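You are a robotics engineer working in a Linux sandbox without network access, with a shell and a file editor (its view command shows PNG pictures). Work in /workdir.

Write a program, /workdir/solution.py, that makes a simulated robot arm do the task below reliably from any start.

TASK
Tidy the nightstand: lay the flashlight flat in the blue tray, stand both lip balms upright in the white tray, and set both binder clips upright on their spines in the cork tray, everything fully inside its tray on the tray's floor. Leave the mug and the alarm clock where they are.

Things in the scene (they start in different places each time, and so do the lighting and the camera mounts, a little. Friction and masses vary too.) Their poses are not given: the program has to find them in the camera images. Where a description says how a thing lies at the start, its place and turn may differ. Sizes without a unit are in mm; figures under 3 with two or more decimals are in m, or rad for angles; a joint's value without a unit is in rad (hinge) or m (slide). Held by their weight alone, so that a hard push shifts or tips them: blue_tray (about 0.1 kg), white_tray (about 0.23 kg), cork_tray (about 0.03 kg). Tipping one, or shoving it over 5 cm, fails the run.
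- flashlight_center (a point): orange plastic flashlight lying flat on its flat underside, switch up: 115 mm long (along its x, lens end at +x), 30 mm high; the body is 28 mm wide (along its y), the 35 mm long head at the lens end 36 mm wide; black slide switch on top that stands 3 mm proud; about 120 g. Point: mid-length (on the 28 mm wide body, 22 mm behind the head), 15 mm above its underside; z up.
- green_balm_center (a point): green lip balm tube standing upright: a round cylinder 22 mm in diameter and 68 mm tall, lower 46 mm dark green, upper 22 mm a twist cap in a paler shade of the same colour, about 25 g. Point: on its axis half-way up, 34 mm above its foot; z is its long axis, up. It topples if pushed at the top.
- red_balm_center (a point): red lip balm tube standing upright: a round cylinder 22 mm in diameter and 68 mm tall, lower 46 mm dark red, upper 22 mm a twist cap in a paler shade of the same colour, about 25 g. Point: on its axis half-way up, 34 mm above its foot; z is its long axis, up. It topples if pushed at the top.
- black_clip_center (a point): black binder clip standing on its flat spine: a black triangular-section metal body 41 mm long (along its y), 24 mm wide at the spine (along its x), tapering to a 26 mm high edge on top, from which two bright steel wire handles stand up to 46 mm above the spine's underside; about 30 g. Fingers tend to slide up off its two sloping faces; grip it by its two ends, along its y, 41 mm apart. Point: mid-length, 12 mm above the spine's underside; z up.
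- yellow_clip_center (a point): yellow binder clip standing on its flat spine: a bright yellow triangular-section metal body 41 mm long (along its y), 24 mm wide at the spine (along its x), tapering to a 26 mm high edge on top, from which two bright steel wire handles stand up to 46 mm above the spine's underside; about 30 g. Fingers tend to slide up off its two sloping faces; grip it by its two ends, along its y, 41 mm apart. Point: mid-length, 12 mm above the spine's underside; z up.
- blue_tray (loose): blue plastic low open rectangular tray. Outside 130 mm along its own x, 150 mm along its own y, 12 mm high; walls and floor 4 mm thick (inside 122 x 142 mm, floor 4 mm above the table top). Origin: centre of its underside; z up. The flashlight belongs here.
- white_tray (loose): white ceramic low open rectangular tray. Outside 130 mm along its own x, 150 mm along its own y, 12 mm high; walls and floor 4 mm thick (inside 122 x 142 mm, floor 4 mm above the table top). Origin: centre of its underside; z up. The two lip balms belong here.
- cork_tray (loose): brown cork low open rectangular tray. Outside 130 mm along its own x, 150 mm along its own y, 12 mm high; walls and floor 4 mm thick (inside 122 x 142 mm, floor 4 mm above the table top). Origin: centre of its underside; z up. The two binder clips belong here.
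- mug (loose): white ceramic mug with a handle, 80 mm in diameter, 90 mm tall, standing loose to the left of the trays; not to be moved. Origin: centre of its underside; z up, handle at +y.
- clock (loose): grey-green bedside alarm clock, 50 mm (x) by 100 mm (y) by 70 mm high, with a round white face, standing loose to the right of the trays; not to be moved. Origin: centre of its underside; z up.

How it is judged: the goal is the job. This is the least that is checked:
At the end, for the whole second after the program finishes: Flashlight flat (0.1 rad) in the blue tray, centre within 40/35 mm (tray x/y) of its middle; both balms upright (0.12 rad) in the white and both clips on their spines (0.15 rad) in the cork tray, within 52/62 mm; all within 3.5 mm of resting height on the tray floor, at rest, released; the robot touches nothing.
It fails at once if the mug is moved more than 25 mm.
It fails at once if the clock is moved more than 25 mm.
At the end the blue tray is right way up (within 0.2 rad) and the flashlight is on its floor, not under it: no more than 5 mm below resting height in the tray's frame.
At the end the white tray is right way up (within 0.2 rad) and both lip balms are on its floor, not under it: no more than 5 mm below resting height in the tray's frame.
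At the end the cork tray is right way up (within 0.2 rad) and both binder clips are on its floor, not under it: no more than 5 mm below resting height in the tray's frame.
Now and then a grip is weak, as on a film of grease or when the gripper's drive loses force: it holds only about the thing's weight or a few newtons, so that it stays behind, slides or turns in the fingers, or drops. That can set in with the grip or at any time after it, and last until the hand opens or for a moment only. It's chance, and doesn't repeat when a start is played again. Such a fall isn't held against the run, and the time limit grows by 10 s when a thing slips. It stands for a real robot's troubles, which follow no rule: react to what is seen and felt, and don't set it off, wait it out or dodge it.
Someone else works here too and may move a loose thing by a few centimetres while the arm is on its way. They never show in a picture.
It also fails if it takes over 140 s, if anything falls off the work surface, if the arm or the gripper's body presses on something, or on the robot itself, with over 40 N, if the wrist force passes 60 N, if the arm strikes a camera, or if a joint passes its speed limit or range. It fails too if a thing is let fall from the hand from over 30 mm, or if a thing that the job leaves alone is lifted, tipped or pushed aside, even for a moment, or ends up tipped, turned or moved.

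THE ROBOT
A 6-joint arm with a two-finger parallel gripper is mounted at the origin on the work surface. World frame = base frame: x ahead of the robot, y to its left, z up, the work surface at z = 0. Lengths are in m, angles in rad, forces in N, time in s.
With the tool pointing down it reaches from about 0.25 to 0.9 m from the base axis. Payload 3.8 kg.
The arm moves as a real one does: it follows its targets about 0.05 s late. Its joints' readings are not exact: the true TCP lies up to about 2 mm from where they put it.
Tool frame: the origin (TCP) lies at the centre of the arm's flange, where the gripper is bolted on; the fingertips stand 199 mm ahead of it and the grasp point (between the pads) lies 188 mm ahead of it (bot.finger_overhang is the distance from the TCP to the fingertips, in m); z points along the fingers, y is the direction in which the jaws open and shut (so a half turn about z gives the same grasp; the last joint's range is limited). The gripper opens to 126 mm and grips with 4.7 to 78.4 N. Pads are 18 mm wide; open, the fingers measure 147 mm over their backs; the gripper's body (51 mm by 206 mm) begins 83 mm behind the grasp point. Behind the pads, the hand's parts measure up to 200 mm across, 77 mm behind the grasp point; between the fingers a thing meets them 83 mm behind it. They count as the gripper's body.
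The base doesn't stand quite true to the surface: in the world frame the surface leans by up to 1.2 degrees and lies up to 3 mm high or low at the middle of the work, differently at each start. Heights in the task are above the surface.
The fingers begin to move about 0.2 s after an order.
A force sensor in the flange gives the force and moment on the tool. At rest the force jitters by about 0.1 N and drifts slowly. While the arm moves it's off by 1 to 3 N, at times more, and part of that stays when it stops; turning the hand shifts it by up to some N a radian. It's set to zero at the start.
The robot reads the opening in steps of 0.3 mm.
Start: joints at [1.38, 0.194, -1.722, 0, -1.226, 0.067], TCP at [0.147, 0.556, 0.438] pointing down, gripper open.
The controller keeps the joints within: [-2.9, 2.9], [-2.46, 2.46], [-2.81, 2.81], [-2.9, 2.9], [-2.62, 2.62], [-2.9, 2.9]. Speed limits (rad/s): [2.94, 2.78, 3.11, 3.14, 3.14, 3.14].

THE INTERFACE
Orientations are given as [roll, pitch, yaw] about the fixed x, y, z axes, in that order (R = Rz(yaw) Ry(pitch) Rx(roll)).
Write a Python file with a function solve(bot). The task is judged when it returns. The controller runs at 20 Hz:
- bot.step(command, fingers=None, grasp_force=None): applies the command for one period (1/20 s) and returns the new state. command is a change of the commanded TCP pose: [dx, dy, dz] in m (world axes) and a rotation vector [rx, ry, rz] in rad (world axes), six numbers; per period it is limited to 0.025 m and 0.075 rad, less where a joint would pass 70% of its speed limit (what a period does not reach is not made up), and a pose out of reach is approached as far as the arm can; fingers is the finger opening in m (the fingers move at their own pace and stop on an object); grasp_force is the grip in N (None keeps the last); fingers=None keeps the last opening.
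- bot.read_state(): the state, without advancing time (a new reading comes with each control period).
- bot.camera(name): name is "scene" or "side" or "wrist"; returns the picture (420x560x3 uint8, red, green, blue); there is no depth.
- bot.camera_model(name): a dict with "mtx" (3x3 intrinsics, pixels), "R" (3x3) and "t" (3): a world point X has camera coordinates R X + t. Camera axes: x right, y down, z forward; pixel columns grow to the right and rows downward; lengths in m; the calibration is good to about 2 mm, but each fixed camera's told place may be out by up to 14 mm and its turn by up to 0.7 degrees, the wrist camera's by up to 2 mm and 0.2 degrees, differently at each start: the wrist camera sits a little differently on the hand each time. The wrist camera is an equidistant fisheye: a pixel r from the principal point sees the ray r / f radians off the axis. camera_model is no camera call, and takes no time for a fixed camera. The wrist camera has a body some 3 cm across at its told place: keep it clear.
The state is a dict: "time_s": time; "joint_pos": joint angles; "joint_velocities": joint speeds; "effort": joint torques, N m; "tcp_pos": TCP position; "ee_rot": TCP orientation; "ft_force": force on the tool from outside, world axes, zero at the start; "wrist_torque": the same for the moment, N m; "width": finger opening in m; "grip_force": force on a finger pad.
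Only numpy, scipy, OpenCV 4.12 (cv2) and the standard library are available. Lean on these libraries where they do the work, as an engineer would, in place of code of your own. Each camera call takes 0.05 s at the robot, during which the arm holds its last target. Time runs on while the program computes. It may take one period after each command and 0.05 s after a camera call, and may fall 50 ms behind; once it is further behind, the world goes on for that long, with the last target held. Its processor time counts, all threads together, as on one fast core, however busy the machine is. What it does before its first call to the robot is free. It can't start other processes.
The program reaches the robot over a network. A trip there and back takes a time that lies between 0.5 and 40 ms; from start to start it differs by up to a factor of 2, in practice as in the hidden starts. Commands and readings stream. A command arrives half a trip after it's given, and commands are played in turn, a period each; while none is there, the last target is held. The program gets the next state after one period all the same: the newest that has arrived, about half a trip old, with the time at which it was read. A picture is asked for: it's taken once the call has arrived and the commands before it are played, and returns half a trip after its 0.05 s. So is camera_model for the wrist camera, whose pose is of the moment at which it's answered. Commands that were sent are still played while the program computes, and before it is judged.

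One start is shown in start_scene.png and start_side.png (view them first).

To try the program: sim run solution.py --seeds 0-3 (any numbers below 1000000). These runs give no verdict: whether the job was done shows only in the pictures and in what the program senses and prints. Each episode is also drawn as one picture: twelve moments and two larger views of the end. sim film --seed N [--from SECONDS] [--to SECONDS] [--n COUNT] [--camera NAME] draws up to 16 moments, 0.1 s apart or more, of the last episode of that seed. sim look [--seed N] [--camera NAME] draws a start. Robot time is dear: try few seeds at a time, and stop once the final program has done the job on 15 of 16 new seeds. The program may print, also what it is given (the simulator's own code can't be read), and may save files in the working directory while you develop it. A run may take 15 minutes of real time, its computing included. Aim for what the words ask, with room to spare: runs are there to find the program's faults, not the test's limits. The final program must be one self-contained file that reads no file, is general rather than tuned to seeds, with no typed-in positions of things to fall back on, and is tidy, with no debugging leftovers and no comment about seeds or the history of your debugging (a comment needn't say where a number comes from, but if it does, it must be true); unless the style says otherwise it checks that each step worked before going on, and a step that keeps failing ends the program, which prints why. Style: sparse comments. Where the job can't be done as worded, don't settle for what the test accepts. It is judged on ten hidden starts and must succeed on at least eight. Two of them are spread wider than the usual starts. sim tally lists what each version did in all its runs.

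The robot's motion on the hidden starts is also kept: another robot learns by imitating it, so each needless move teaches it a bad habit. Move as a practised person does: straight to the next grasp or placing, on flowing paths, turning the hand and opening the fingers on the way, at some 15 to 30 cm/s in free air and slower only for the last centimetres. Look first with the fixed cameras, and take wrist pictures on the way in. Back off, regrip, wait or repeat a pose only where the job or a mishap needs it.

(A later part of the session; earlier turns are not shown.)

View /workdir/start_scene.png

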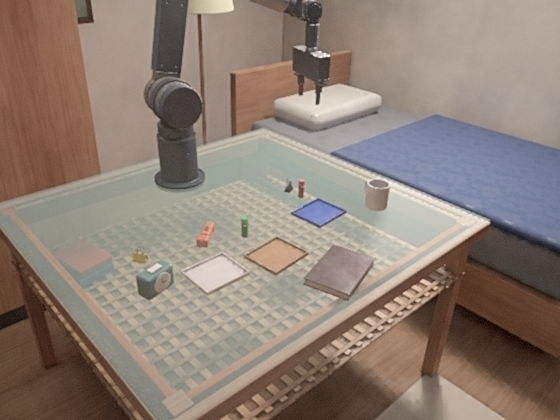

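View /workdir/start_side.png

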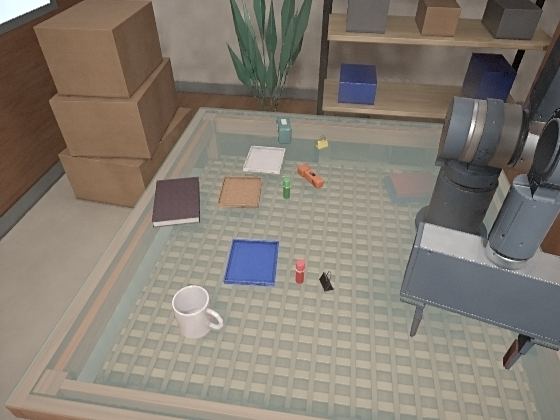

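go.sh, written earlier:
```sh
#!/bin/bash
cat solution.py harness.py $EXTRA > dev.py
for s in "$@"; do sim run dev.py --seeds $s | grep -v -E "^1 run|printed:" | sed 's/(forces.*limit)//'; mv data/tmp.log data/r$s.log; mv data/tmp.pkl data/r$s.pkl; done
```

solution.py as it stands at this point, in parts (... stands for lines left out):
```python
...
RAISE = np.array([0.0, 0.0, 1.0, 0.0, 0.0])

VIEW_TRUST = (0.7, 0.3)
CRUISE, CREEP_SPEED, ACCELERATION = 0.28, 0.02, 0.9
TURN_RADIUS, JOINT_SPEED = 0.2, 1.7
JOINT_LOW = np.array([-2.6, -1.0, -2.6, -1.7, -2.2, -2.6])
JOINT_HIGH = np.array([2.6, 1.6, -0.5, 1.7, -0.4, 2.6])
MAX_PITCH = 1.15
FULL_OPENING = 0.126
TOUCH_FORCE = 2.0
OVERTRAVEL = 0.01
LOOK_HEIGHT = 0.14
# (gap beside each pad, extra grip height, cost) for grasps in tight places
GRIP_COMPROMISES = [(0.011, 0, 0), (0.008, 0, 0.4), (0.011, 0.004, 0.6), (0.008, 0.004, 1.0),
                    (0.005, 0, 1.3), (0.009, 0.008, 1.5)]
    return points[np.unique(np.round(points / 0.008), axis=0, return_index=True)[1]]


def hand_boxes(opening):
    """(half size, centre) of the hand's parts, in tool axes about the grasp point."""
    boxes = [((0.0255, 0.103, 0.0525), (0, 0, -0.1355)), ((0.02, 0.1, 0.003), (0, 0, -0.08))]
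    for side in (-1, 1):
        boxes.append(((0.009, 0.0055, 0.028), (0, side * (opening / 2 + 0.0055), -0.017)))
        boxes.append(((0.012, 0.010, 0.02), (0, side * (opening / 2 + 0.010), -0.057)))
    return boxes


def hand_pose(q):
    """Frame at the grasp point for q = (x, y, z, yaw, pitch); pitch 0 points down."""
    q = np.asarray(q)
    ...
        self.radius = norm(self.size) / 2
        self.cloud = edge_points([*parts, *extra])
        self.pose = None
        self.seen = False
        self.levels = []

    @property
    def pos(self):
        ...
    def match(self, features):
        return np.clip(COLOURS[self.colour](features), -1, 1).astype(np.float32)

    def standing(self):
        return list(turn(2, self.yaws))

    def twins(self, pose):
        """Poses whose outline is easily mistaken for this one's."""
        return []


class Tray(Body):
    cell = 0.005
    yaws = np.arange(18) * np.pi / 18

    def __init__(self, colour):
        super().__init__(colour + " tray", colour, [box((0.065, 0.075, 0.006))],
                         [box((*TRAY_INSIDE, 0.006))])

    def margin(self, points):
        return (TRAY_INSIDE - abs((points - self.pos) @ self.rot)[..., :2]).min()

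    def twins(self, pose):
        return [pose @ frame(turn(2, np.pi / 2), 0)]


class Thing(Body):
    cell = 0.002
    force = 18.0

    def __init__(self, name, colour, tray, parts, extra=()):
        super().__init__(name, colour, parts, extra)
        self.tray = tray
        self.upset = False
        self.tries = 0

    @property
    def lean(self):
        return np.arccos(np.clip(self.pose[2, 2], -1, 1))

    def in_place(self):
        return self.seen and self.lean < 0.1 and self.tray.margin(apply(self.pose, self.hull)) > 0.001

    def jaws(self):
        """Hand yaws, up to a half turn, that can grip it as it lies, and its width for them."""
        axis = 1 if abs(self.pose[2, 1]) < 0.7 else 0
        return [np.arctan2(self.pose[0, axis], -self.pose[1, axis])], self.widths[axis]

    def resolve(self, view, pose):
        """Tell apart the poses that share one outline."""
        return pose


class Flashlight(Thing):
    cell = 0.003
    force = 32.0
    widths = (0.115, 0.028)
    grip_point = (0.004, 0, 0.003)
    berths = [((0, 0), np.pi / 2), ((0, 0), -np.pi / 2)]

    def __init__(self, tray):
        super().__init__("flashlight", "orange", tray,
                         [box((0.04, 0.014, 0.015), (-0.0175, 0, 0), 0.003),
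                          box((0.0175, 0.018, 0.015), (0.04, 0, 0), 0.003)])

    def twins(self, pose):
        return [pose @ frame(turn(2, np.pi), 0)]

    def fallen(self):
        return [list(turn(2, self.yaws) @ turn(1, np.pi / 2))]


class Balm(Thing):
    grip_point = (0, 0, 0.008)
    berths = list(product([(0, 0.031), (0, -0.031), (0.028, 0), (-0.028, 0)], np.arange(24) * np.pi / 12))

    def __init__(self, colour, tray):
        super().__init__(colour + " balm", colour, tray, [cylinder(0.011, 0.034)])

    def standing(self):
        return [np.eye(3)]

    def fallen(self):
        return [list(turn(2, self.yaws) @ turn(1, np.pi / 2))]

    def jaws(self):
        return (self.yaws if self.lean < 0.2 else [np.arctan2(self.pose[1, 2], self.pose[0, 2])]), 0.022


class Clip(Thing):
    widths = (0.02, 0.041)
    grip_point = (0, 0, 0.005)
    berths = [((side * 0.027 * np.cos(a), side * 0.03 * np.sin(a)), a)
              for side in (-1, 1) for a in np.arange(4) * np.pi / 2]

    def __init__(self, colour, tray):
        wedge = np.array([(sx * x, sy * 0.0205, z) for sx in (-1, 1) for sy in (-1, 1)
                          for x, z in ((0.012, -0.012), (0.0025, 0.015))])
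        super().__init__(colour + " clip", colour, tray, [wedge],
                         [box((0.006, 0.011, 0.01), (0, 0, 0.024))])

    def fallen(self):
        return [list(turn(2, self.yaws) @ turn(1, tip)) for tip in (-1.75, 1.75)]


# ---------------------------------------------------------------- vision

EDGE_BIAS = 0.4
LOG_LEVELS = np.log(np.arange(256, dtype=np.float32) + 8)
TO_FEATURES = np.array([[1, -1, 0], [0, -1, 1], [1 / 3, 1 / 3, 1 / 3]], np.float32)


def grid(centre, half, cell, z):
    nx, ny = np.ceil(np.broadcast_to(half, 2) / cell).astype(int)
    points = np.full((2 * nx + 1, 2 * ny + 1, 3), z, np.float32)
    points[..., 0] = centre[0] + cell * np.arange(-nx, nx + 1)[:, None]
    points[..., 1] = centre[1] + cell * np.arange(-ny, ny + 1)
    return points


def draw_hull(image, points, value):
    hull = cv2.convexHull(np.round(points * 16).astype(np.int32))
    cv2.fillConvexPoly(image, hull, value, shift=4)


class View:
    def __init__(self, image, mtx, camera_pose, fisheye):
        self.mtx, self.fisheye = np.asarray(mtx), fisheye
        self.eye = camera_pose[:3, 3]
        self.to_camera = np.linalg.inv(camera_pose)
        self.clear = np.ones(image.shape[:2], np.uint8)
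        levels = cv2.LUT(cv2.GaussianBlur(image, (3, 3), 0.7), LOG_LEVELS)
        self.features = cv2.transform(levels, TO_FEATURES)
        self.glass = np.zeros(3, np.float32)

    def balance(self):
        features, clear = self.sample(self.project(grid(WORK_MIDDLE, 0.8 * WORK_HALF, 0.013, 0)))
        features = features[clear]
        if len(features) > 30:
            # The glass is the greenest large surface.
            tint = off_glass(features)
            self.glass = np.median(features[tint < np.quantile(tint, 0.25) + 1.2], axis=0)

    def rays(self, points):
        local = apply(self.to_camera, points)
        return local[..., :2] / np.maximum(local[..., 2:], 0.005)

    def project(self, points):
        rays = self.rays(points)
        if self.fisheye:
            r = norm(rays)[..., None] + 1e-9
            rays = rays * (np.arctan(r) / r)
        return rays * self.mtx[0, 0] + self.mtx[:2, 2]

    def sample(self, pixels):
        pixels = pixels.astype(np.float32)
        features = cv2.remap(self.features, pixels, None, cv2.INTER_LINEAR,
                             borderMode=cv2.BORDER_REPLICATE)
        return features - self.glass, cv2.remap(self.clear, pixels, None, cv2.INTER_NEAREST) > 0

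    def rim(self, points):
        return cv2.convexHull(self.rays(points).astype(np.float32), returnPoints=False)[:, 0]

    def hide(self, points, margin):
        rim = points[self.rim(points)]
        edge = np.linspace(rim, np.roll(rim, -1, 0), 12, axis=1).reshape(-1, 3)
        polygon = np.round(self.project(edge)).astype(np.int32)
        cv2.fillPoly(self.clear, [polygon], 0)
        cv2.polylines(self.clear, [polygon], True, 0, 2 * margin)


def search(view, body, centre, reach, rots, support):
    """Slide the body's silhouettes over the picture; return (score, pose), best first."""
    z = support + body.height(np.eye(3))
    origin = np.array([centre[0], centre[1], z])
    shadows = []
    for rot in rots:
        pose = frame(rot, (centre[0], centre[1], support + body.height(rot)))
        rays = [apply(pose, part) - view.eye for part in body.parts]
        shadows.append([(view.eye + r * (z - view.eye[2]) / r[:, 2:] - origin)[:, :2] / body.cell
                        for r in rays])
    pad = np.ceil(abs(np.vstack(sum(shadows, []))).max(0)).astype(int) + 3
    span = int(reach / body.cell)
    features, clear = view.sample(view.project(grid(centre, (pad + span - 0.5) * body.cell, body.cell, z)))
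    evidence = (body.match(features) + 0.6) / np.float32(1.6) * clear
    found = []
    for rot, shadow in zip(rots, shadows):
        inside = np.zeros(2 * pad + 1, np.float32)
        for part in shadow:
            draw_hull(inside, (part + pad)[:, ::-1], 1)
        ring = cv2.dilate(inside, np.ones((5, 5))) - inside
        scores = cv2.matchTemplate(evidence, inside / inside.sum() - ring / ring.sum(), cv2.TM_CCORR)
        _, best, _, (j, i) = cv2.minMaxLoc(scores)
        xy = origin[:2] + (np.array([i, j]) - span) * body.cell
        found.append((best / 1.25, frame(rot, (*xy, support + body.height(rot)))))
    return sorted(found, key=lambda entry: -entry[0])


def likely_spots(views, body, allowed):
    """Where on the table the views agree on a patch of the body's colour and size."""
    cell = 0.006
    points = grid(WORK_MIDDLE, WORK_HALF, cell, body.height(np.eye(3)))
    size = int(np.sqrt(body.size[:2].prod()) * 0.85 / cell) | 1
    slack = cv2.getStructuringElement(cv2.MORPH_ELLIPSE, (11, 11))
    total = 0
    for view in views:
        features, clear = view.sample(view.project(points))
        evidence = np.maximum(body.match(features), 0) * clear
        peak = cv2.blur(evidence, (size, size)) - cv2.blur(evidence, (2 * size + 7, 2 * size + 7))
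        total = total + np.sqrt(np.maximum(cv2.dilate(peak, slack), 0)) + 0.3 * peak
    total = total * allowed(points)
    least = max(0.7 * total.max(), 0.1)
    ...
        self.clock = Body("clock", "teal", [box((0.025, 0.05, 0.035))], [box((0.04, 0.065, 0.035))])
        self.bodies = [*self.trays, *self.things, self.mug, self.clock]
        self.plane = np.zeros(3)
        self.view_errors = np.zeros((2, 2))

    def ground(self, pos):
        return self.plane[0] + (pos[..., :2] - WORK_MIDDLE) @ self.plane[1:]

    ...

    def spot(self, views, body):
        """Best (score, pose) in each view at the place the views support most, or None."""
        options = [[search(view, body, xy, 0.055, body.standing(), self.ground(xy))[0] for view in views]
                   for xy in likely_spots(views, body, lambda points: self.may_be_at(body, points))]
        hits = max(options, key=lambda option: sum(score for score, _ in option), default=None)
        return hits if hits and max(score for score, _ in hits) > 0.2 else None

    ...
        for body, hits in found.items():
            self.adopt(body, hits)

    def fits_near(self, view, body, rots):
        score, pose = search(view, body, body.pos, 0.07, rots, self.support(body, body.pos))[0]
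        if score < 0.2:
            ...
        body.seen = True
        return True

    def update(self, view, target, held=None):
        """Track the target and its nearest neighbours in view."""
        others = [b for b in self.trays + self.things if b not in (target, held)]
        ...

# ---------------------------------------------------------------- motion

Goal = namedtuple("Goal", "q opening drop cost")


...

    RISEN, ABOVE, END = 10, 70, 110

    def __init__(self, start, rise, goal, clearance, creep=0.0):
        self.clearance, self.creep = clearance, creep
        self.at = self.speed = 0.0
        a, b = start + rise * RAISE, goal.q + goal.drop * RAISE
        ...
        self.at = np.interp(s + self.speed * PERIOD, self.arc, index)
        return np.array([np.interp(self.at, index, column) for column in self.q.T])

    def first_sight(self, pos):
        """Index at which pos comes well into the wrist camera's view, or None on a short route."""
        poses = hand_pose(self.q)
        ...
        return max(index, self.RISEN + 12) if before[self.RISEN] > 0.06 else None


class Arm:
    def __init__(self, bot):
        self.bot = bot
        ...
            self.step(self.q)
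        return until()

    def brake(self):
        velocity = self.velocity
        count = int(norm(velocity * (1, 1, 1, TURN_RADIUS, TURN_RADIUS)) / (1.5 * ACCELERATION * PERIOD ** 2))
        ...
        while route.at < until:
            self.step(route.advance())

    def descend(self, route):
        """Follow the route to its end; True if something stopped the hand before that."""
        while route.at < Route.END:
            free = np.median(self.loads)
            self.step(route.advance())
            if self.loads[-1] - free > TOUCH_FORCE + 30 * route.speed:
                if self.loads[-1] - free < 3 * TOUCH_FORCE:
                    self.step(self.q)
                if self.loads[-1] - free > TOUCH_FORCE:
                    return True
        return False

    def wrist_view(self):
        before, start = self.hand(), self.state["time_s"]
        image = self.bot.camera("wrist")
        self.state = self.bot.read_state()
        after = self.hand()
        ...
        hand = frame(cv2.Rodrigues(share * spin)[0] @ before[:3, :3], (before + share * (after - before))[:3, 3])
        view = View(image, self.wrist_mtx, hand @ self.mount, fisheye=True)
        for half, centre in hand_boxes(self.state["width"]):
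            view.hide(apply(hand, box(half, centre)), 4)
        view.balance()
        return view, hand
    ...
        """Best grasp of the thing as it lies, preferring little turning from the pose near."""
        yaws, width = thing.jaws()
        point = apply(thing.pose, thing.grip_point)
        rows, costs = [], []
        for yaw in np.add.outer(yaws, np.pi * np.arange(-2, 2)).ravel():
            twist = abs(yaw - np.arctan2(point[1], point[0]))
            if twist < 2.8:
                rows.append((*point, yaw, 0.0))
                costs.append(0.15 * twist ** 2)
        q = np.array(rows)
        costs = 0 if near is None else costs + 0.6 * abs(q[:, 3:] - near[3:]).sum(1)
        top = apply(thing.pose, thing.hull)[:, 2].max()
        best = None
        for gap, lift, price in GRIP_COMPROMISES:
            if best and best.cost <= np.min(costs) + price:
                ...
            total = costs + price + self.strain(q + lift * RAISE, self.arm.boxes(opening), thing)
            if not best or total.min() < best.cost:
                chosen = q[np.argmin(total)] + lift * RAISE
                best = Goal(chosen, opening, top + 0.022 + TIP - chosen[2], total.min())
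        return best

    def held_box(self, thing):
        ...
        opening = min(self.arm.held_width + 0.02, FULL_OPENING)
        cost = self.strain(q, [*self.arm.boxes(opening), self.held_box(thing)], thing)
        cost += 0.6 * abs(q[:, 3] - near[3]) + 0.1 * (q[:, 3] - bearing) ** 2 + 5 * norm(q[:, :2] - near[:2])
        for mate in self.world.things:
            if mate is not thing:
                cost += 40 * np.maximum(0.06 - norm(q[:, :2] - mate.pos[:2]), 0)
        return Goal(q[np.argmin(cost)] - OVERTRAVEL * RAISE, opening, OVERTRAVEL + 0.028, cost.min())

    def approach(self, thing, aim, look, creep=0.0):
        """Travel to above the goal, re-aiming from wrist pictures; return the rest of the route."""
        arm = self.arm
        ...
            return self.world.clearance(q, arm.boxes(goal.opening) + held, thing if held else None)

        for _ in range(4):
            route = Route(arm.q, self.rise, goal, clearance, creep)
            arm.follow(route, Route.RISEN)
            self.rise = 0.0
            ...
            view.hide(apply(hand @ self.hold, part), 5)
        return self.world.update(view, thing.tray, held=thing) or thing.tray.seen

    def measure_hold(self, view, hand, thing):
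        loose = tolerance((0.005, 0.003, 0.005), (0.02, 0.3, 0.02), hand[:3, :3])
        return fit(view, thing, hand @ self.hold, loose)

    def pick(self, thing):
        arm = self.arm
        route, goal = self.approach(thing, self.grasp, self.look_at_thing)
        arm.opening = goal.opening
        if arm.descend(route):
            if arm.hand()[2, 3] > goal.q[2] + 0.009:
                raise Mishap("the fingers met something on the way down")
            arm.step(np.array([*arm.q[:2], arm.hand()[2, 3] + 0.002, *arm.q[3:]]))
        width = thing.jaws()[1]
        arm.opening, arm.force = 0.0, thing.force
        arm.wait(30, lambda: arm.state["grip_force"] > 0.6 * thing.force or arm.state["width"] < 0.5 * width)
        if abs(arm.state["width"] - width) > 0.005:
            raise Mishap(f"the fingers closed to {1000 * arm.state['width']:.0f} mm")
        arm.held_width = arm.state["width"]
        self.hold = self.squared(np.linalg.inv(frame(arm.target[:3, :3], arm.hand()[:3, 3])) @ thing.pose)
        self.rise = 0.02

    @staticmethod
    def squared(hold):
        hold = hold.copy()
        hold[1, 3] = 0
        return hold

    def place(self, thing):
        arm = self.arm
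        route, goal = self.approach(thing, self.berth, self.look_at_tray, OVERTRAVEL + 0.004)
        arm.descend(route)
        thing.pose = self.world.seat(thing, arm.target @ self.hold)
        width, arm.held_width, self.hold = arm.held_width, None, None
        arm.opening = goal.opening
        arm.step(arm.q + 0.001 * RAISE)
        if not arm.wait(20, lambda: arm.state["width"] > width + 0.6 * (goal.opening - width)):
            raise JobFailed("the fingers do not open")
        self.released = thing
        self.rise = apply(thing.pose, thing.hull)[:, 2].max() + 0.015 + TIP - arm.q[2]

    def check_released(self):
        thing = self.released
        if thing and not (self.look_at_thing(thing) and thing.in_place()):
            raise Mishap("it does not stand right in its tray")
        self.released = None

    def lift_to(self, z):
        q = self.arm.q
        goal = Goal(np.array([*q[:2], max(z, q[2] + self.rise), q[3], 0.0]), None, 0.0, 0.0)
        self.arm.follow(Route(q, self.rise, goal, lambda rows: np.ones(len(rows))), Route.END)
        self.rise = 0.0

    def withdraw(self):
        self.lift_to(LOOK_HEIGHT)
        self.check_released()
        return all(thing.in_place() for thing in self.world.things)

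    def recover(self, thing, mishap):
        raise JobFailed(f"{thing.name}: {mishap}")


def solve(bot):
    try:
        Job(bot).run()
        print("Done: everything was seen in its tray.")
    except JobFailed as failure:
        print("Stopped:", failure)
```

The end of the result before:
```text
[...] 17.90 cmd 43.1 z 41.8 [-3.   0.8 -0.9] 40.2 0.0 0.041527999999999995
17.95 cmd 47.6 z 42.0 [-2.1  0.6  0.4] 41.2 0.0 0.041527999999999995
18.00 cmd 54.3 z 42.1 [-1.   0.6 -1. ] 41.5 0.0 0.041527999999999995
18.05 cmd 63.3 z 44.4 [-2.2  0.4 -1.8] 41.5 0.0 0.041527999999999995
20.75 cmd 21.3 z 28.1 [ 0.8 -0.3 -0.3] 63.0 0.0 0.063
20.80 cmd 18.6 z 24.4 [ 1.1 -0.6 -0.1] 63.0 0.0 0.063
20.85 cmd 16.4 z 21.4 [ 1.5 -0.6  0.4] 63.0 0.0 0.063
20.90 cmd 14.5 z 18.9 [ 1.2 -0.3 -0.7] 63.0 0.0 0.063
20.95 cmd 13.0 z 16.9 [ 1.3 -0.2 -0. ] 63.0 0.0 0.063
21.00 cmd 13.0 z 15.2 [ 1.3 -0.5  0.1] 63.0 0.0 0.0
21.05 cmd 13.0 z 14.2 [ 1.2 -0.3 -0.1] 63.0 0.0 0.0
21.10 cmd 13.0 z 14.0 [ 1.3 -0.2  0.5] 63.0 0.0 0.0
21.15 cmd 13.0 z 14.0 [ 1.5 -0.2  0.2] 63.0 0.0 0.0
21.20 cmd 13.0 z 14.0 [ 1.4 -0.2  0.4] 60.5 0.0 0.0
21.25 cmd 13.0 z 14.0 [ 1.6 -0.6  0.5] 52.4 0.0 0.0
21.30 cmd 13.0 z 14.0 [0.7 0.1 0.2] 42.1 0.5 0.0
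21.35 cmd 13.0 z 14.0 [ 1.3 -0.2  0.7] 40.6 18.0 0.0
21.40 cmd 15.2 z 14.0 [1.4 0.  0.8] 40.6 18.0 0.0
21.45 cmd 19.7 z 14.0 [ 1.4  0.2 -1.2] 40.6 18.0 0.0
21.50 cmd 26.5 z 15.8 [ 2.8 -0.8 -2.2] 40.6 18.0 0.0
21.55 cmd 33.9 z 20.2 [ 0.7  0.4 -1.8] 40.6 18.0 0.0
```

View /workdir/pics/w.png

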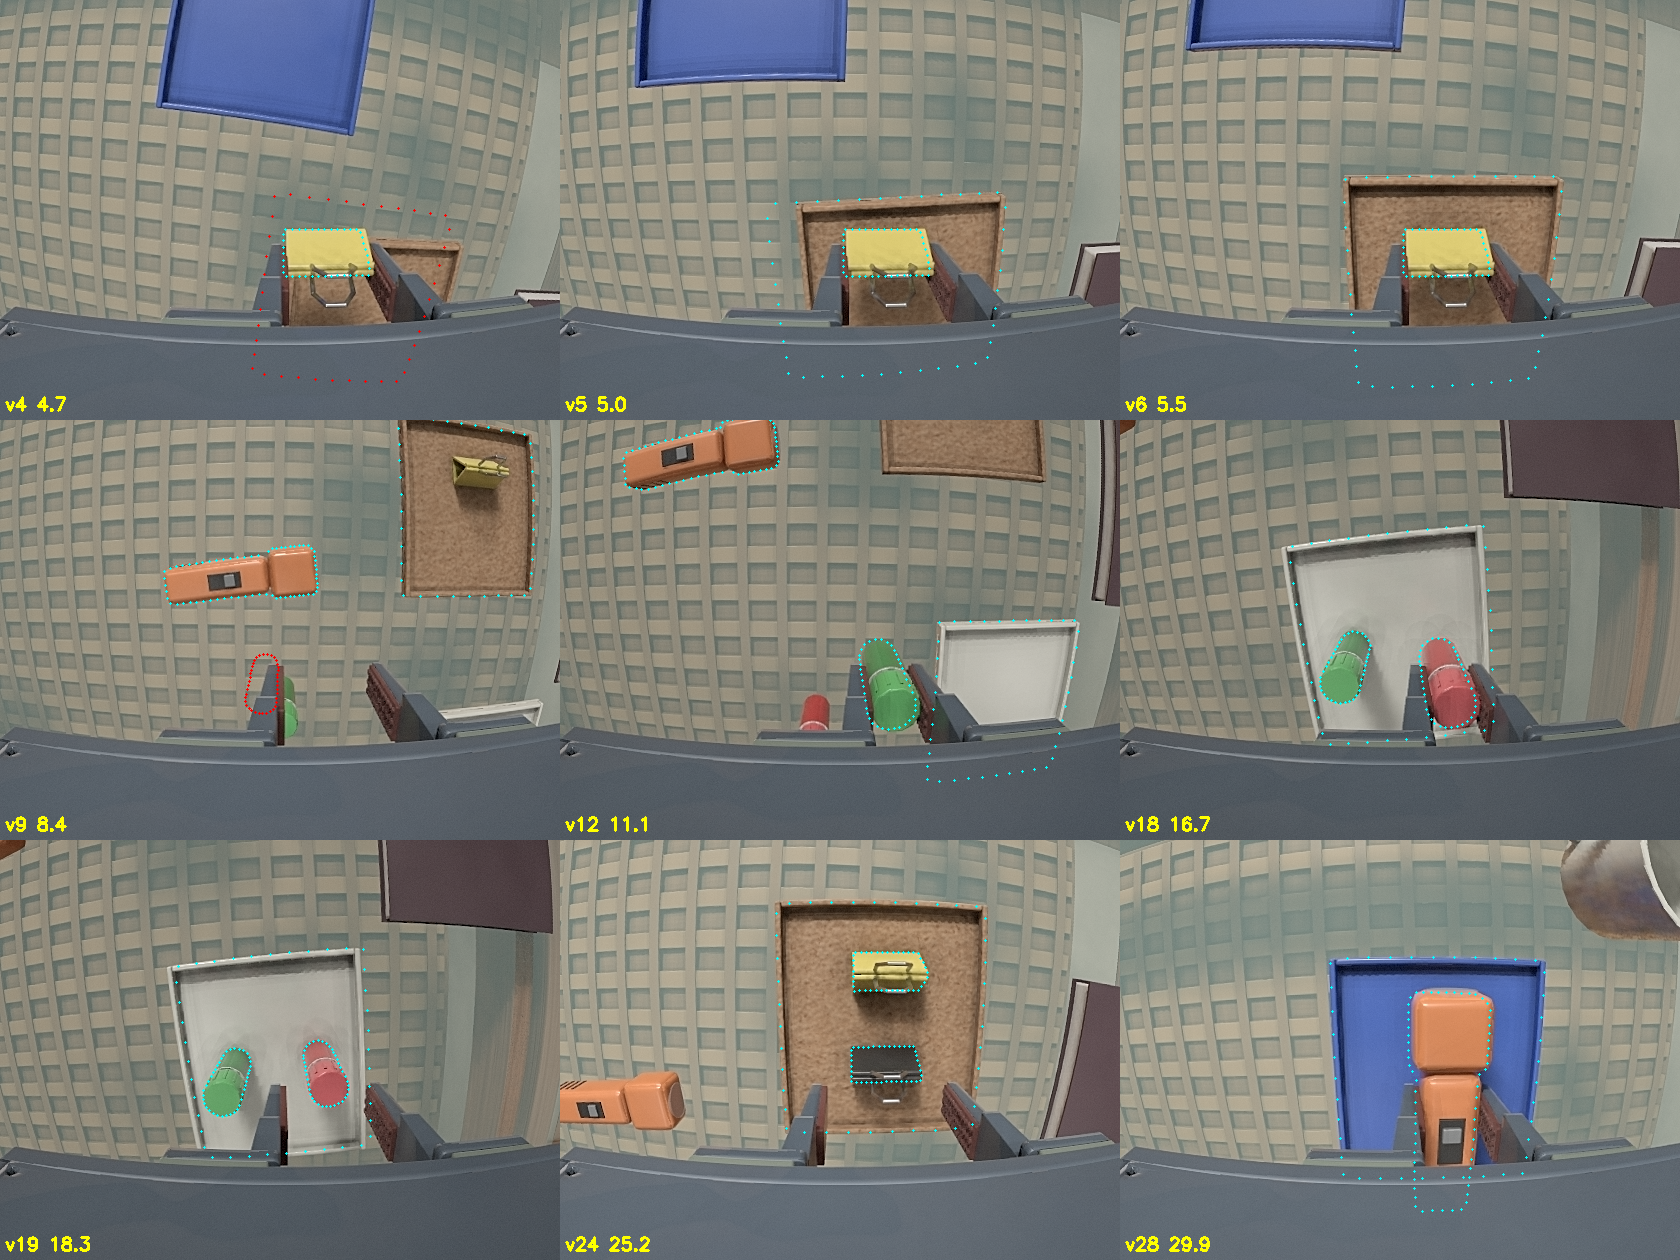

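```bash
cd /workdir; cat > ed.py <<'E'
s=open('solution.py').read()
def rep(a,b):
    global s
    assert s.count(a)==1,(s.count(a),a)
    s=s.replace(a,b)
def span(a,b,c):
    global s
    assert s.count(a)==1,(s.count(a),a)
    i=s.index(a); j=s.index(b,i+1); s=s[:i]+c+s[j:]
def save(): open('solution.py','w').write(s)
E
python3 - <<'E'
from ed import *
span("    boxes = [((0.0255","    return boxes",'''    boxes = [((0.0255, 0.103, 0.0525), (0, 0, -0.1355))]
    for side in (-1, 1):
        boxes += [((0.009, 0.0055, 0.028), (0, side * (opening / 2 + 0.0055), -0.017)),
                  ((0.011, 0.009, 0.02), (0, side * (opening / 2 + 0.011), -0.057)),
                  ((0.02, 0.02, 0.003), (0, side * (opening / 2 + 0.022), -0.08))]
''')
rep("view.hide(apply(hand, box(half, centre)), 4)","view.hide(apply(hand, box(half, centre)), 3)")
span("    def standing(self):\n        return list(","# ---------------------------------------------------------------- vision",'''    def standing(self):
        """Groups of rotations to search; the best of each group is fitted."""
        return [turn(2, self.yaws)]

    def fallen(self):
        return []

    def twins(self, pose):
        """Poses in the same place whose outline is easily mistaken for this one's."""
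        return []

    def marks(self, view, pose):
        """Bonus for a pose that puts the body's markings where the picture has them."""
        return 0.0


class Tray(Body):
    cell = 0.005

    def __init__(self, colour):
        super().__init__(colour + " tray", colour, [box((0.065, 0.075, 0.006))],
                         [box((*TRAY_INSIDE, 0.006))])

    def standing(self):
        return list(turn(2, np.arange(-4, 14).reshape(2, 9) * np.pi / 18))

    def margin(self, points):
        """How far inside the walls each point is."""
        return (TRAY_INSIDE - abs((points - self.pos) @ self.rot)[..., :2]).min(-1)


class Thing(Body):
    cell = 0.002
    force = 10.0

    def __init__(self, name, colour, tray, parts, extra=()):
        super().__init__(name, colour, parts, extra)
        self.tray = tray
        self.mishaps = 0

    @property
    def lean(self):
        return np.arccos(np.clip(self.pose[2, 2], -1, 1))

    @property
    def top(self):
        return apply(self.pose, self.hull)[:, 2].max()

    def in_place(self):
        return self.seen and self.lean < 0.1 and self.tray.margin(apply(self.pose, self.hull)).min() > 0

    def jaws(self):
        """Hand yaws, up to a half turn, that can grip it as it lies, and its width for them."""
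        axis = 1 if abs(self.pose[2, 1]) < 0.7 else 0
        return [np.arctan2(self.pose[0, axis], -self.pose[1, axis])], self.widths[axis]


class Flashlight(Thing):
    cell = 0.003
    force = 18.0
    widths = (0.115, 0.028)
    grip_point = (0.004, 0, 0.003)
    berths = [((0, 0), np.pi / 2), ((0, 0), -np.pi / 2)]

    def __init__(self, tray):
        super().__init__("flashlight", "orange", tray,
                         [box((0.04, 0.014, 0.015), (-0.0175, 0, 0), 0.003),
                          box((0.0175, 0.018, 0.015), (0.04, 0, 0), 0.003)])

    def fallen(self):
        return [turn(2, self.yaws) @ turn(0, roll) for roll in (np.pi / 2, -np.pi / 2, np.pi)]

    def twins(self, pose):
        return [frame(turn(2, np.pi) @ pose[:3, :3], pose[:3, 3])]

    def marks(self, view, pose):
        patch = np.linspace((-0.018, 0, 0.015), (-0.002, 0, 0.015), 8)
        misfit = 0.0
        for k, roll in enumerate(turn(0, np.arange(4) * np.pi / 2)):
            face = pose @ frame(roll, 0)
            features, clear = view.sample(view.project(apply(face, patch))[None])
            if face[:3, 2] @ view.towards_eye(pose[:3, 3]) > 0.2 and clear.any():
                misfit += abs((self.match(features)[clear] < 0).mean() - (k == 0))
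        return -0.3 * misfit


class Balm(Thing):
    grip_point = (0, 0, 0.008)
    berths = list(product([(0, 0.031), (0, -0.031), (0.028, 0), (-0.028, 0)], np.arange(24) * np.pi / 12))

    def __init__(self, colour, tray):
        super().__init__(colour + " balm", colour, tray, [cylinder(0.011, 0.034)])

    def standing(self):
        return [[np.eye(3)]]

    def fallen(self):
        return [turn(2, self.yaws) @ turn(1, np.pi / 2)]

    def twins(self, pose):
        return [pose @ frame(turn(0, np.pi), 0)] if pose[2, 2] < 0.5 else []

    def marks(self, view, pose):
        side = (view.towards_eye(pose[:3, 3]) @ pose[:3, :3]) * (1, 1, 0)
        ends = np.outer((1, -1), np.linspace(0.01, 0.028, 16))[..., None] * UP
        features, clear = view.sample(view.project(apply(pose, ends + 0.011 * side / (norm(side) + 1e-9))))
        if clear.mean(1).min() < 0.3:
            return 0.0
        cap, foot = ((f[c, 2] - 0.7 * norm(f[c, :2])).mean() for f, c in zip(features, clear))
        return np.clip(cap - foot, -0.2, 0.1) - 0.1 if pose[2, 2] < 0.5 else 0.0

    def jaws(self):
        return (self.yaws if self.lean < 0.2 else [np.arctan2(self.pose[1, 2], self.pose[0, 2])]), 0.022


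class Clip(Thing):
    widths = (0.02, 0.041)
    grip_point = (0, 0, 0.005)
    berths = [((side * 0.027 * np.cos(a), side * 0.03 * np.sin(a)), a)
              for side in (-1, 1) for a in np.arange(4) * np.pi / 2]

    def __init__(self, colour, tray):
        wedge = np.array([(sx * x, sy * 0.0205, z) for sx in (-1, 1) for sy in (-1, 1)
                          for x, z in ((0.012, -0.012), (0.0025, 0.015))])
        super().__init__(colour + " clip", colour, tray, [wedge],
                         [box((0.006, 0.011, 0.01), (0, 0, 0.024))])

    def fallen(self):
        return [turn(2, self.yaws) @ turn(1, tip) for tip in (-1.75, 1.75)]


''')
rep("        self.seen = False\n        self.levels","        self.seen = False\n        self.upset = False\n        self.levels")
rep("    def rays(self, points):",'''    def towards_eye(self, point):
        return (self.eye - point) / norm(self.eye - point)

    def rays(self, points):''')
rep("        self.view_errors = np.zeros((2, 2))\n","        self.view_errors = np.zeros((2, 2))\n        self.corrections = []\n")
span("        options = [[search(","        hits = max",'''        rots = np.concatenate(body.standing() + (body.fallen()[:1] if body.upset else []))
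        options = [[search(view, body, xy, 0.055, rots, self.ground(xy)) for view in views]
                   for xy in likely_spots(views, body, lambda points: self.may_be_at(body, points))]
''')
rep("return (score, pose), best first.","return the best (score, pose).")
rep("    return sorted(found, key=lambda entry: -entry[0])","    return max(found, key=lambda entry: entry[0])")
span("    def fits_near(","    def update(",'''    def on_rim(self, body, pose):
        if not body.upset:
            return False
        margins = [tray.margin(apply(pose, np.vstack(body.parts))) for tray in self.trays]
        return any(m.min() < -0.006 and m.max() > 0.002 for m in margins)

    def settle(self, view, body, pose):
        """Fit from a rough pose; a thing that came down across a tray's rim may lie askew."""
        pose = self.seat(body, pose)
        if not self.on_rim(body, pose):
            return fit(view, body, pose, LEVEL)
        pose[2, 3] = self.ground(pose[:3, 3]) + body.height(pose[:3, :3]) + 0.009
        return fit(view, body, pose, ASKEW)

    def fits_near(self, view, body, groups, reach):
        fits = []
        for rots in groups:
            score, pose = search(view, body, body.pos, reach, rots, self.support(body, body.pos))
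            if score > 0.15:
                fits += [self.settle(view, body, start) for start in (pose, *body.twins(pose))]
        return [f for f in fits if f.sighting.visible > 0.3]

    def track(self, view, body, reach=0.07):
        """Update a body from a wrist picture; False if it is not near where it was."""
        def merit(f):
            unturned = abs((f.pose[:3, :3] * body.rot).sum(0)).min()
            return f.quality + body.marks(view, f.pose) + (0.2 if body in self.trays else 0.03) * unturned

        fits = [] if body.upset else [self.settle(view, body, body.pose)]
        if body.upset or not body.seen or fits[0].quality < 0.75:
            fits += self.fits_near(view, body, body.standing(), reach)
        if body.upset or max(map(merit, fits)) < 0.55:
            fits += self.fits_near(view, body, body.fallen(), reach)
        best = max(fits, key=merit, default=None)
        if best is None or best.quality < 0.5:
            return False
        pose = best.pose
        body.upset |= pose[2, 2] < 0.9
        if not body.seen and not body.upset:
            self.correct_unseen(pose[:2, 3] - body.pos[:2])
        if best.quality > 0.8 and best.sighting.visible > 0.55 and not body.upset:
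            excess = pose[2, 3] - self.seat(body, pose)[2, 3]
            body.levels.append((*pose[:2, 3], self.ground(pose[:3, 3]) + excess))
            self.fit_plane()
        if not self.on_rim(body, pose):
            pose = adjust(best.sighting, pose, self.seat(body, pose), SEATED, 2.5)
        body.pose, body.seen = pose, True
        return True

    def correct_unseen(self, shift):
        """Carry the fixed cameras' error, as the wrist camera finds it, over to the other bodies."""
        before = np.median([(0, 0), *self.corrections], axis=0)
        self.corrections += 2 * [before + np.clip(shift, -0.025, 0.025)]
        change = np.median([(0, 0), *self.corrections], axis=0) - before
        self.view_errors -= change
        for body in self.bodies:
            if not body.seen:
                body.pose[:2, 3] += change

''')
span("    def first_sight(","class Arm:",'''    def best_sight(self, body):
        """Index for an early wrist picture of the body, or None on a short route."""
        before = self.arc[self.ABOVE] - self.arc
        index = np.flatnonzero((before > 0.04) & (before < 0.18))
        index = index[index > self.RISEN + 8]
        if not len(index):
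            return None
        around = body.pos + cylinder(0.7 * body.radius + 0.025, 0)
        local = (around - self.q[index, None, :3]) @ hand_pose(self.q[index])[:, :3, :3]
        x, y, z = np.moveaxis(local, -1, 0)
        in_view = (x > 0.005 - 0.4 * z) & (x < 0.115 + 0.25 * z) & (abs(y) < 0.09 + 0.5 * z)
        return index[np.argmax(in_view.mean(1) - 2 * abs(before[index] - 0.11))]


''')
span("    def descend(","    def wrist_view",'''    def descend(self, route):
        """Follow the route to its end, or to a contact, which is then unloaded; True on contact."""
        while route.at < Route.END:
            free = np.median(self.loads)
            self.step(route.advance())
            if self.loads[-1] - free > TOUCH_FORCE + 30 * route.speed:
                if self.loads[-1] - free < 2 * TOUCH_FORCE:
                    self.step(self.q)
                if self.loads[-1] - free > TOUCH_FORCE:
                    self.step(self.q + np.clip(self.hand()[2, 3] - self.q[2], 0.0015, 0.01) * RAISE)
                    self.velocity = np.zeros(5)
                    return True
        return False

''')
rep("0.28, 0.02, 0.9","0.28, 0.016, 0.9")
rep("TOUCH_FORCE = 2.0","TOUCH_FORCE = 1.5")
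span("            if twist < 2.8:","        best = None",'''            # A fallen thing is taken with the hand tilted one way and stood up by tilting it the other.
            tip = np.arctan2(thing.pose[:2, 2] @ (np.cos(yaw), np.sin(yaw)), thing.pose[2, 2])
            for share in (0.0, 0.15, 0.25, 0.35, 0.42, 0.5) if abs(tip) > 0.6 else (0.0,):
                pitch = share * np.clip(tip, -1.8, 1.8)
                if twist < 2.8:
                    rows.append((*point[:2], max(point[2], floor + fingertip_depth(pitch)), yaw, pitch))
                    costs.append(0.15 * twist ** 2 + 8 * max(abs(tip - pitch) - 0.85, 0) + 1.5 * (pitch < 0))
        q, costs = np.array(rows), np.array(costs)
        costs = 0 * costs if near is None else costs + 0.6 * abs(q[:, 3:] - near[3:]).sum(1)
''')
rep("        rows, costs = [], []\n","        floor = self.world.support(thing, point) + 0.001\n        rows, costs = [], []\n")
rep('''                best = Goal(chosen, opening, top + 0.022 + TIP - chosen[2], total.min())
''','''                feel = OVERTRAVEL * (thing.lean > 0.6)
                chosen[2] -= feel
                best = Goal(chosen, opening, thing.top + 0.022 + TIP - chosen[2], feel, total.min())
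''')
rep('"q opening drop cost"','"q opening drop overtravel cost"')
rep("clearance, creep=0.0):\n        self.clearance, self.creep = clearance, creep","clearance):\n        self.clearance, self.creep = clearance, 1.25 * goal.overtravel")
rep("def hand_pose(q):",'''def fingertip_depth(pitch):
    return TIP * np.cos(pitch) + 0.009 * abs(np.sin(pitch))


def hand_pose(q):''')
rep("OVERTRAVEL + 0.028, cost.min())","OVERTRAVEL + 0.028, OVERTRAVEL, cost.min())")
rep("aim, look, creep=0.0):","aim, look):"); rep("goal, clearance, creep)","goal, clearance)")
rep("        for mate in self.world.things:",'''        # With the tray's middle ahead of the hand, the wrist camera sees more of the tray.
        cost -= 4 * ((tray.pos - q[:, :3]) * turn(2, q[:, 3])[:, :, 0]).sum(1)
        for mate in self.world.things:''')
span("    def measure_hold(","def solve(",'''    def measure_hold(self, view, hand, thing):
        """Notice whether the thing has slid or turned between the pads."""
        loose = tolerance((0.003, 0.003, 0.005), (0.02, 0.2, 0.02), hand[:3, :3])
        expected = hand @ self.hold
        best = fit(view, thing, expected, loose)
        if best.quality < 0.6:
            starts = [hand @ frame(turn(1, angle), 0) @ np.linalg.inv(hand) @ frame(np.eye(3), -slide * UP) @ expected
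                      for angle in np.linspace(-1.2, 1.2, 11) for slide in (0, 0.01, 0.022)]
            starts.sort(key=lambda pose: -Sighting(view, thing, pose, 8).agreement(pose, 6))
            slipped = max((fit(view, thing, pose, loose) for pose in starts[:3]), key=lambda f: f.quality)
            best = slipped if slipped.quality > best.quality + 0.2 else best
        hold = squared(np.linalg.inv(hand) @ best.pose)
        if best.quality > 0.6 and norm(apply(hold, thing.hull) - apply(self.hold, thing.hull)).max() > thing.radius / 7 + 0.002:
            print(f"The {thing.name} has shifted in the fingers.")
            self.hold = hold

    def pick(self, thing):
        arm = self.arm
        route, goal = self.approach(thing, self.grasp, self.look_at_thing)
        arm.opening = goal.opening
        self.rise = goal.drop - goal.overtravel
        if arm.descend(route):
            if arm.q[2] > goal.q[2] + goal.overtravel + 0.011:
                raise Mishap("the fingers met something on the way down")
            arm.step(arm.q + 0.001 * RAISE)
        width = thing.jaws()[1]
        arm.opening, arm.force = 0.0, thing.force
        arm.wait(30, lambda: arm.state["width"] < 0.5 * width
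                 or arm.state["grip_force"] > 0.8 * thing.force and arm.state["width"] < width + 0.002)
        if abs(arm.state["width"] - width) > 0.004:
            closed = arm.state["width"]
            arm.open_to(goal.opening)
            raise Mishap(f"the fingers closed to {1000 * closed:.0f} mm")
        arm.held_width = arm.state["width"]
        self.hold = squared(np.linalg.inv(arm.hand()) @ thing.pose)
        self.rise = LIFT

    def place(self, thing):
        arm = self.arm
        route, goal = self.approach(thing, self.berth, self.look_at_tray)
        touched = arm.descend(route)
        pose = arm.hand() @ self.hold
        thing.pose = self.world.seat(thing, frame(turn(2, np.arctan2(pose[1, 0], pose[0, 0])), pose[:3, 3]))
        thing.upset |= not touched or abs(goal.q[4]) > 0.2
        arm.held_width, self.hold = None, None
        arm.open_to(goal.opening)
        self.released = thing
        self.rise = thing.top + 0.015 + TIP - arm.q[2]

    def check_released(self):
        thing = self.released
        if thing:
            if not (self.look_at_thing(thing) and thing.in_place()):
                raise Mishap("it does not stand right in its tray")
            thing.upset, self.released = False, None

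    def move_over(self, xy, z):
        arm = self.arm
        goal = Goal(np.array([*xy, max(z, arm.q[2] + self.rise + 0.005), arm.q[3], 0.0]), None, 0, 0, 0)
        boxes = arm.boxes(arm.opening)
        arm.follow(Route(arm.q, self.rise, goal, lambda q: self.world.clearance(q, boxes, None)), Route.END)
        self.rise = 0.0

    def withdraw(self):
        self.move_over(self.arm.q[:2], LOOK_HEIGHT)
        self.check_released()
        return all(thing.in_place() for thing in self.world.things)

    def recover(self, thing, mishap):
        """Get clear and find the thing again, however it now lies."""
        arm, world = self.arm, self.world
        print(f"Trouble with the {thing.name}: {mishap}.")
        arm.held_width = None
        if self.hold is not None:
            thing.pose = world.seat(thing, arm.hand() @ self.hold)
        arm.brake()
        self.hold = self.released = None
        thing.seen, thing.upset = False, True
        thing.mishaps += 1
        for height in (LOOK_HEIGHT, 2 * LOOK_HEIGHT):
            self.move_over(arm.q[:2], height)
            if thing.mishaps > MAX_MISHAPS:
                raise JobFailed(f"the {thing.name} keeps failing: {mishap}")
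            if world.track(arm.wrist_view()[0], thing, height):
                return
            hits = world.spot(arm.fixed_views(), thing)
            if hits:
                world.adopt(thing, hits)
                return
        raise JobFailed(f"the {thing.name} cannot be found")


''')
rep("def hand_boxes(",'''def squared(hold):
    """A held thing's pose in tool axes, centred and squared up as the pads leave it."""
    axis = np.argmax(abs(hold[1, :2]))
    up, across = hold[:3, 2] * (1, 0, 1), np.array([0, np.sign(hold[1, axis]), 0])
    up /= norm(up)
    x, y = (np.cross(across, up), across) if axis else (across, np.cross(up, across))
    return frame(np.column_stack([x, y, up]), hold[:3, 3] * (1, 0, 1))


def hand_boxes(''')
rep("    def brake(self):",'''    def open_to(self, opening):
        enough = 0.4 * self.state["width"] + 0.6 * opening - 0.001
        self.opening = opening
        if not self.wait(30, lambda: self.state["width"] > enough):
            raise JobFailed("the fingers do not open")

    def brake(self):''')
rep("LOOK_HEIGHT = 0.14\n","LIFT = 0.028\nLOOK_HEIGHT = 0.14\nMAX_MISHAPS = 5\n")
save()
E
./go.sh 1 2 3 4
```

```text
seed 1: stopped at 0.41 s: the program stopped with an error, or used up its computing time (0.41 s, 0.2 s of it while the program computed)
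  peaks : {'wrist_N': 0.03, 'joint_speed': 0.0}
    Traceback (most recent call last):
      File "/workdir/dev.py", line 1180, in solve
        try: _solve(bot)
             ~~~~~~^^^^^
      File "/workdir/dev.py", line 1145, in solve
        Job(bot).run()
        ~~~~~~~~~~~~^^
      File "/workdir/dev.py", line 924, in run
        self.pick(thing)
        ~~~~~~~~~^^^^^^^
      File "/workdir/dev.py", line 1158, in g
        t=_tm.process_time(); r=f(self,*a,**k); after(self,a,r,_tm.process_time()-t); return r
                                ~^^^^^^^^^^^^^
      File "/workdir/dev.py", line 1069, in pick
        route, goal = self.approach(thing, self.grasp, self.look_at_thing)
                      ~~~~~~~~~~~~~^^^^^^^^^^^^^^^^^^^^^^^^^^^^^^^^^^^^^^^
      File "/workdir/dev.py", line 1158, in g
        t=_tm.process_time(); r=f(self,*a,**k); after(self,a,r,_tm.process_time()-t); return r
                                ~^^^^^^^^^^^^^
      File "/workdir/dev.py", line 1025, in approach
        sight = route.first_sight(thing.pos if self.hold is None else thing.tray.pos)
                ^^^^^^^^^^^^^^^^^
    AttributeError: 'Route' object has no attribute 'first_sight'. Did you mean: 'best_sight'?
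    
    During handling of the above exception, another exception occurred:
    
    Traceback (most recent call last):
      File "/workdir/dev.py", line 1194, in solve
        out.append('END '+' '.join(f"{t.name}:{1000*t.tray.margin(apply(t.pose,t.hull)):.0f}" for t in w.things if t.pose is not None))
                          ~~~~~~~~^^^^^^^^^^^^^^^^^^^^^^^^^^^^^^^^^^^^^^^^^^^^^^^^^^^^^^^^^^^^^^^^^^^^^^^^^^^^^^^^^^^^^^^^^^^^^^^^^^^^
      File "/workdir/dev.py", line 1194, in <genexpr>
        out.append('END '+' '.join(f"{t.name}:{1000*t.tray.margin(apply(t.pose,t.hull)):.0f}" for t in w.things if t.pose is not None))
                                              ^^^^^^^^^^^^^^^^^^^^^^^^^^^^^^^^^^^^^^^^^^^^^^
    TypeError: unsupported format string passed to numpy.ndarray.__format__
seed 2: stopped at 0.35 s: the program stopped with an error, or used up its computing time (0.35 s, 0.17 s of it while the program computed)
  peaks : {'wrist_N': 0.07, 'joint_speed': 0.0}
    Traceback (most recent call last):
      File "/workdir/dev.py", line 1180, in solve
        try: _solve(bot)
             ~~~~~~^^^^^
      File "/workdir/dev.py", line 1145, in solve
        Job(bot).run()
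        ~~~~~~~~~~~~^^
      File "/workdir/dev.py", line 924, in run
        self.pick(thing)
        ~~~~~~~~~^^^^^^^
      File "/workdir/dev.py", line 1158, in g
        t=_tm.process_time(); r=f(self,*a,**k); after(self,a,r,_tm.process_time()-t); return r
                                ~^^^^^^^^^^^^^
      File "/workdir/dev.py", line 1069, in pick
        route, goal = self.approach(thing, self.grasp, self.look_at_thing)
                      ~~~~~~~~~~~~~^^^^^^^^^^^^^^^^^^^^^^^^^^^^^^^^^^^^^^^
      File "/workdir/dev.py", line 1158, in g
        t=_tm.process_time(); r=f(self,*a,**k); after(self,a,r,_tm.process_time()-t); return r
                                ~^^^^^^^^^^^^^
      File "/workdir/dev.py", line 1025, in approach
        sight = route.first_sight(thing.pos if self.hold is None else thing.tray.pos)
                ^^^^^^^^^^^^^^^^^
    AttributeError: 'Route' object has no attribute 'first_sight'. Did you mean: 'best_sight'?
    
    During handling of the above exception, another exception occurred:
    
    Traceback (most recent call last):
      File "/workdir/dev.py", line 1194, in solve
        out.append('END '+' '.join(f"{t.name}:{1000*t.tray.margin(apply(t.pose,t.hull)):.0f}" for t in w.things if t.pose is not None))
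                          ~~~~~~~~^^^^^^^^^^^^^^^^^^^^^^^^^^^^^^^^^^^^^^^^^^^^^^^^^^^^^^^^^^^^^^^^^^^^^^^^^^^^^^^^^^^^^^^^^^^^^^^^^^^^
      File "/workdir/dev.py", line 1194, in <genexpr>
        out.append('END '+' '.join(f"{t.name}:{1000*t.tray.margin(apply(t.pose,t.hull)):.0f}" for t in w.things if t.pose is not None))
                                              ^^^^^^^^^^^^^^^^^^^^^^^^^^^^^^^^^^^^^^^^^^^^^^
    TypeError: unsupported format string passed to numpy.ndarray.__format__
seed 3: stopped at 0.38 s: the program stopped with an error, or used up its computing time (0.38 s, 0.18 s of it while the program computed)
  peaks : {'wrist_N': 0.05, 'joint_speed': 0.0}
    Traceback (most recent call last):
      File "/workdir/dev.py", line 1180, in solve
        try: _solve(bot)
             ~~~~~~^^^^^
      File "/workdir/dev.py", line 1145, in solve
        Job(bot).run()
        ~~~~~~~~~~~~^^
      File "/workdir/dev.py", line 924, in run
        self.pick(thing)
        ~~~~~~~~~^^^^^^^
      File "/workdir/dev.py", line 1158, in g
        t=_tm.process_time(); r=f(self,*a,**k); after(self,a,r,_tm.process_time()-t); return r
                                ~^^^^^^^^^^^^^
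      File "/workdir/dev.py", line 1069, in pick
        route, goal = self.approach(thing, self.grasp, self.look_at_thing)
                      ~~~~~~~~~~~~~^^^^^^^^^^^^^^^^^^^^^^^^^^^^^^^^^^^^^^^
      File "/workdir/dev.py", line 1158, in g
        t=_tm.process_time(); r=f(self,*a,**k); after(self,a,r,_tm.process_time()-t); return r
                                ~^^^^^^^^^^^^^
      File "/workdir/dev.py", line 1025, in approach
        sight = route.first_sight(thing.pos if self.hold is None else thing.tray.pos)
                ^^^^^^^^^^^^^^^^^
    AttributeError: 'Route' object has no attribute 'first_sight'. Did you mean: 'best_sight'?
    
    During handling of the above exception, another exception occurred:
    
    Traceback (most recent call last):
      File "/workdir/dev.py", line 1194, in solve
        out.append('END '+' '.join(f"{t.name}:{1000*t.tray.margin(apply(t.pose,t.hull)):.0f}" for t in w.things if t.pose is not None))
                          ~~~~~~~~^^^^^^^^^^^^^^^^^^^^^^^^^^^^^^^^^^^^^^^^^^^^^^^^^^^^^^^^^^^^^^^^^^^^^^^^^^^^^^^^^^^^^^^^^^^^^^^^^^^^
      File "/workdir/dev.py", line 1194, in <genexpr>
        out.append('END '+' '.join(f"{t.name}:{1000*t.tray.margin(apply(t.pose,t.hull)):.0f}" for t in w.things if t.pose is not None))
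                                              ^^^^^^^^^^^^^^^^^^^^^^^^^^^^^^^^^^^^^^^^^^^^^^
    TypeError: unsupported format string passed to numpy.ndarray.__format__
seed 4: stopped at 0.35 s: the program stopped with an error, or used up its computing time (0.35 s, 0.17 s of it while the program computed)
  peaks : {'wrist_N': 0.05, 'joint_speed': 0.0}
    Traceback (most recent call last):
      File "/workdir/dev.py", line 1180, in solve
        try: _solve(bot)
             ~~~~~~^^^^^
      File "/workdir/dev.py", line 1145, in solve
        Job(bot).run()
        ~~~~~~~~~~~~^^
      File "/workdir/dev.py", line 924, in run
        self.pick(thing)
        ~~~~~~~~~^^^^^^^
      File "/workdir/dev.py", line 1158, in g
        t=_tm.process_time(); r=f(self,*a,**k); after(self,a,r,_tm.process_time()-t); return r
                                ~^^^^^^^^^^^^^
      File "/workdir/dev.py", line 1069, in pick
        route, goal = self.approach(thing, self.grasp, self.look_at_thing)
                      ~~~~~~~~~~~~~^^^^^^^^^^^^^^^^^^^^^^^^^^^^^^^^^^^^^^^
      File "/workdir/dev.py", line 1158, in g
        t=_tm.process_time(); r=f(self,*a,**k); after(self,a,r,_tm.process_time()-t); return r
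                                ~^^^^^^^^^^^^^
      File "/workdir/dev.py", line 1025, in approach
        sight = route.first_sight(thing.pos if self.hold is None else thing.tray.pos)
                ^^^^^^^^^^^^^^^^^
    AttributeError: 'Route' object has no attribute 'first_sight'. Did you mean: 'best_sight'?
    
    During handling of the above exception, another exception occurred:
    
    Traceback (most recent call last):
      File "/workdir/dev.py", line 1194, in solve
        out.append('END '+' '.join(f"{t.name}:{1000*t.tray.margin(apply(t.pose,t.hull)):.0f}" for t in w.things if t.pose is not None))
                          ~~~~~~~~^^^^^^^^^^^^^^^^^^^^^^^^^^^^^^^^^^^^^^^^^^^^^^^^^^^^^^^^^^^^^^^^^^^^^^^^^^^^^^^^^^^^^^^^^^^^^^^^^^^^
      File "/workdir/dev.py", line 1194, in <genexpr>
        out.append('END '+' '.join(f"{t.name}:{1000*t.tray.margin(apply(t.pose,t.hull)):.0f}" for t in w.things if t.pose is not None))
                                              ^^^^^^^^^^^^^^^^^^^^^^^^^^^^^^^^^^^^^^^^^^^^^^
    TypeError: unsupported format string passed to numpy.ndarray.__format__
mv: cannot stat 'data/tmp.log': No such file or directory
mv: cannot stat 'data/tmp.pkl': No such file or directory
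mv: cannot stat 'data/tmp.log': No such file or directory
mv: cannot stat 'data/tmp.pkl': No such file or directory
mv: cannot stat 'data/tmp.log': No such file or directory
mv: cannot stat 'data/tmp.pkl': No such file or directory
mv: cannot stat 'data/tmp.log': No such file or directory
mv: cannot stat 'data/tmp.pkl': No such file or directory
```

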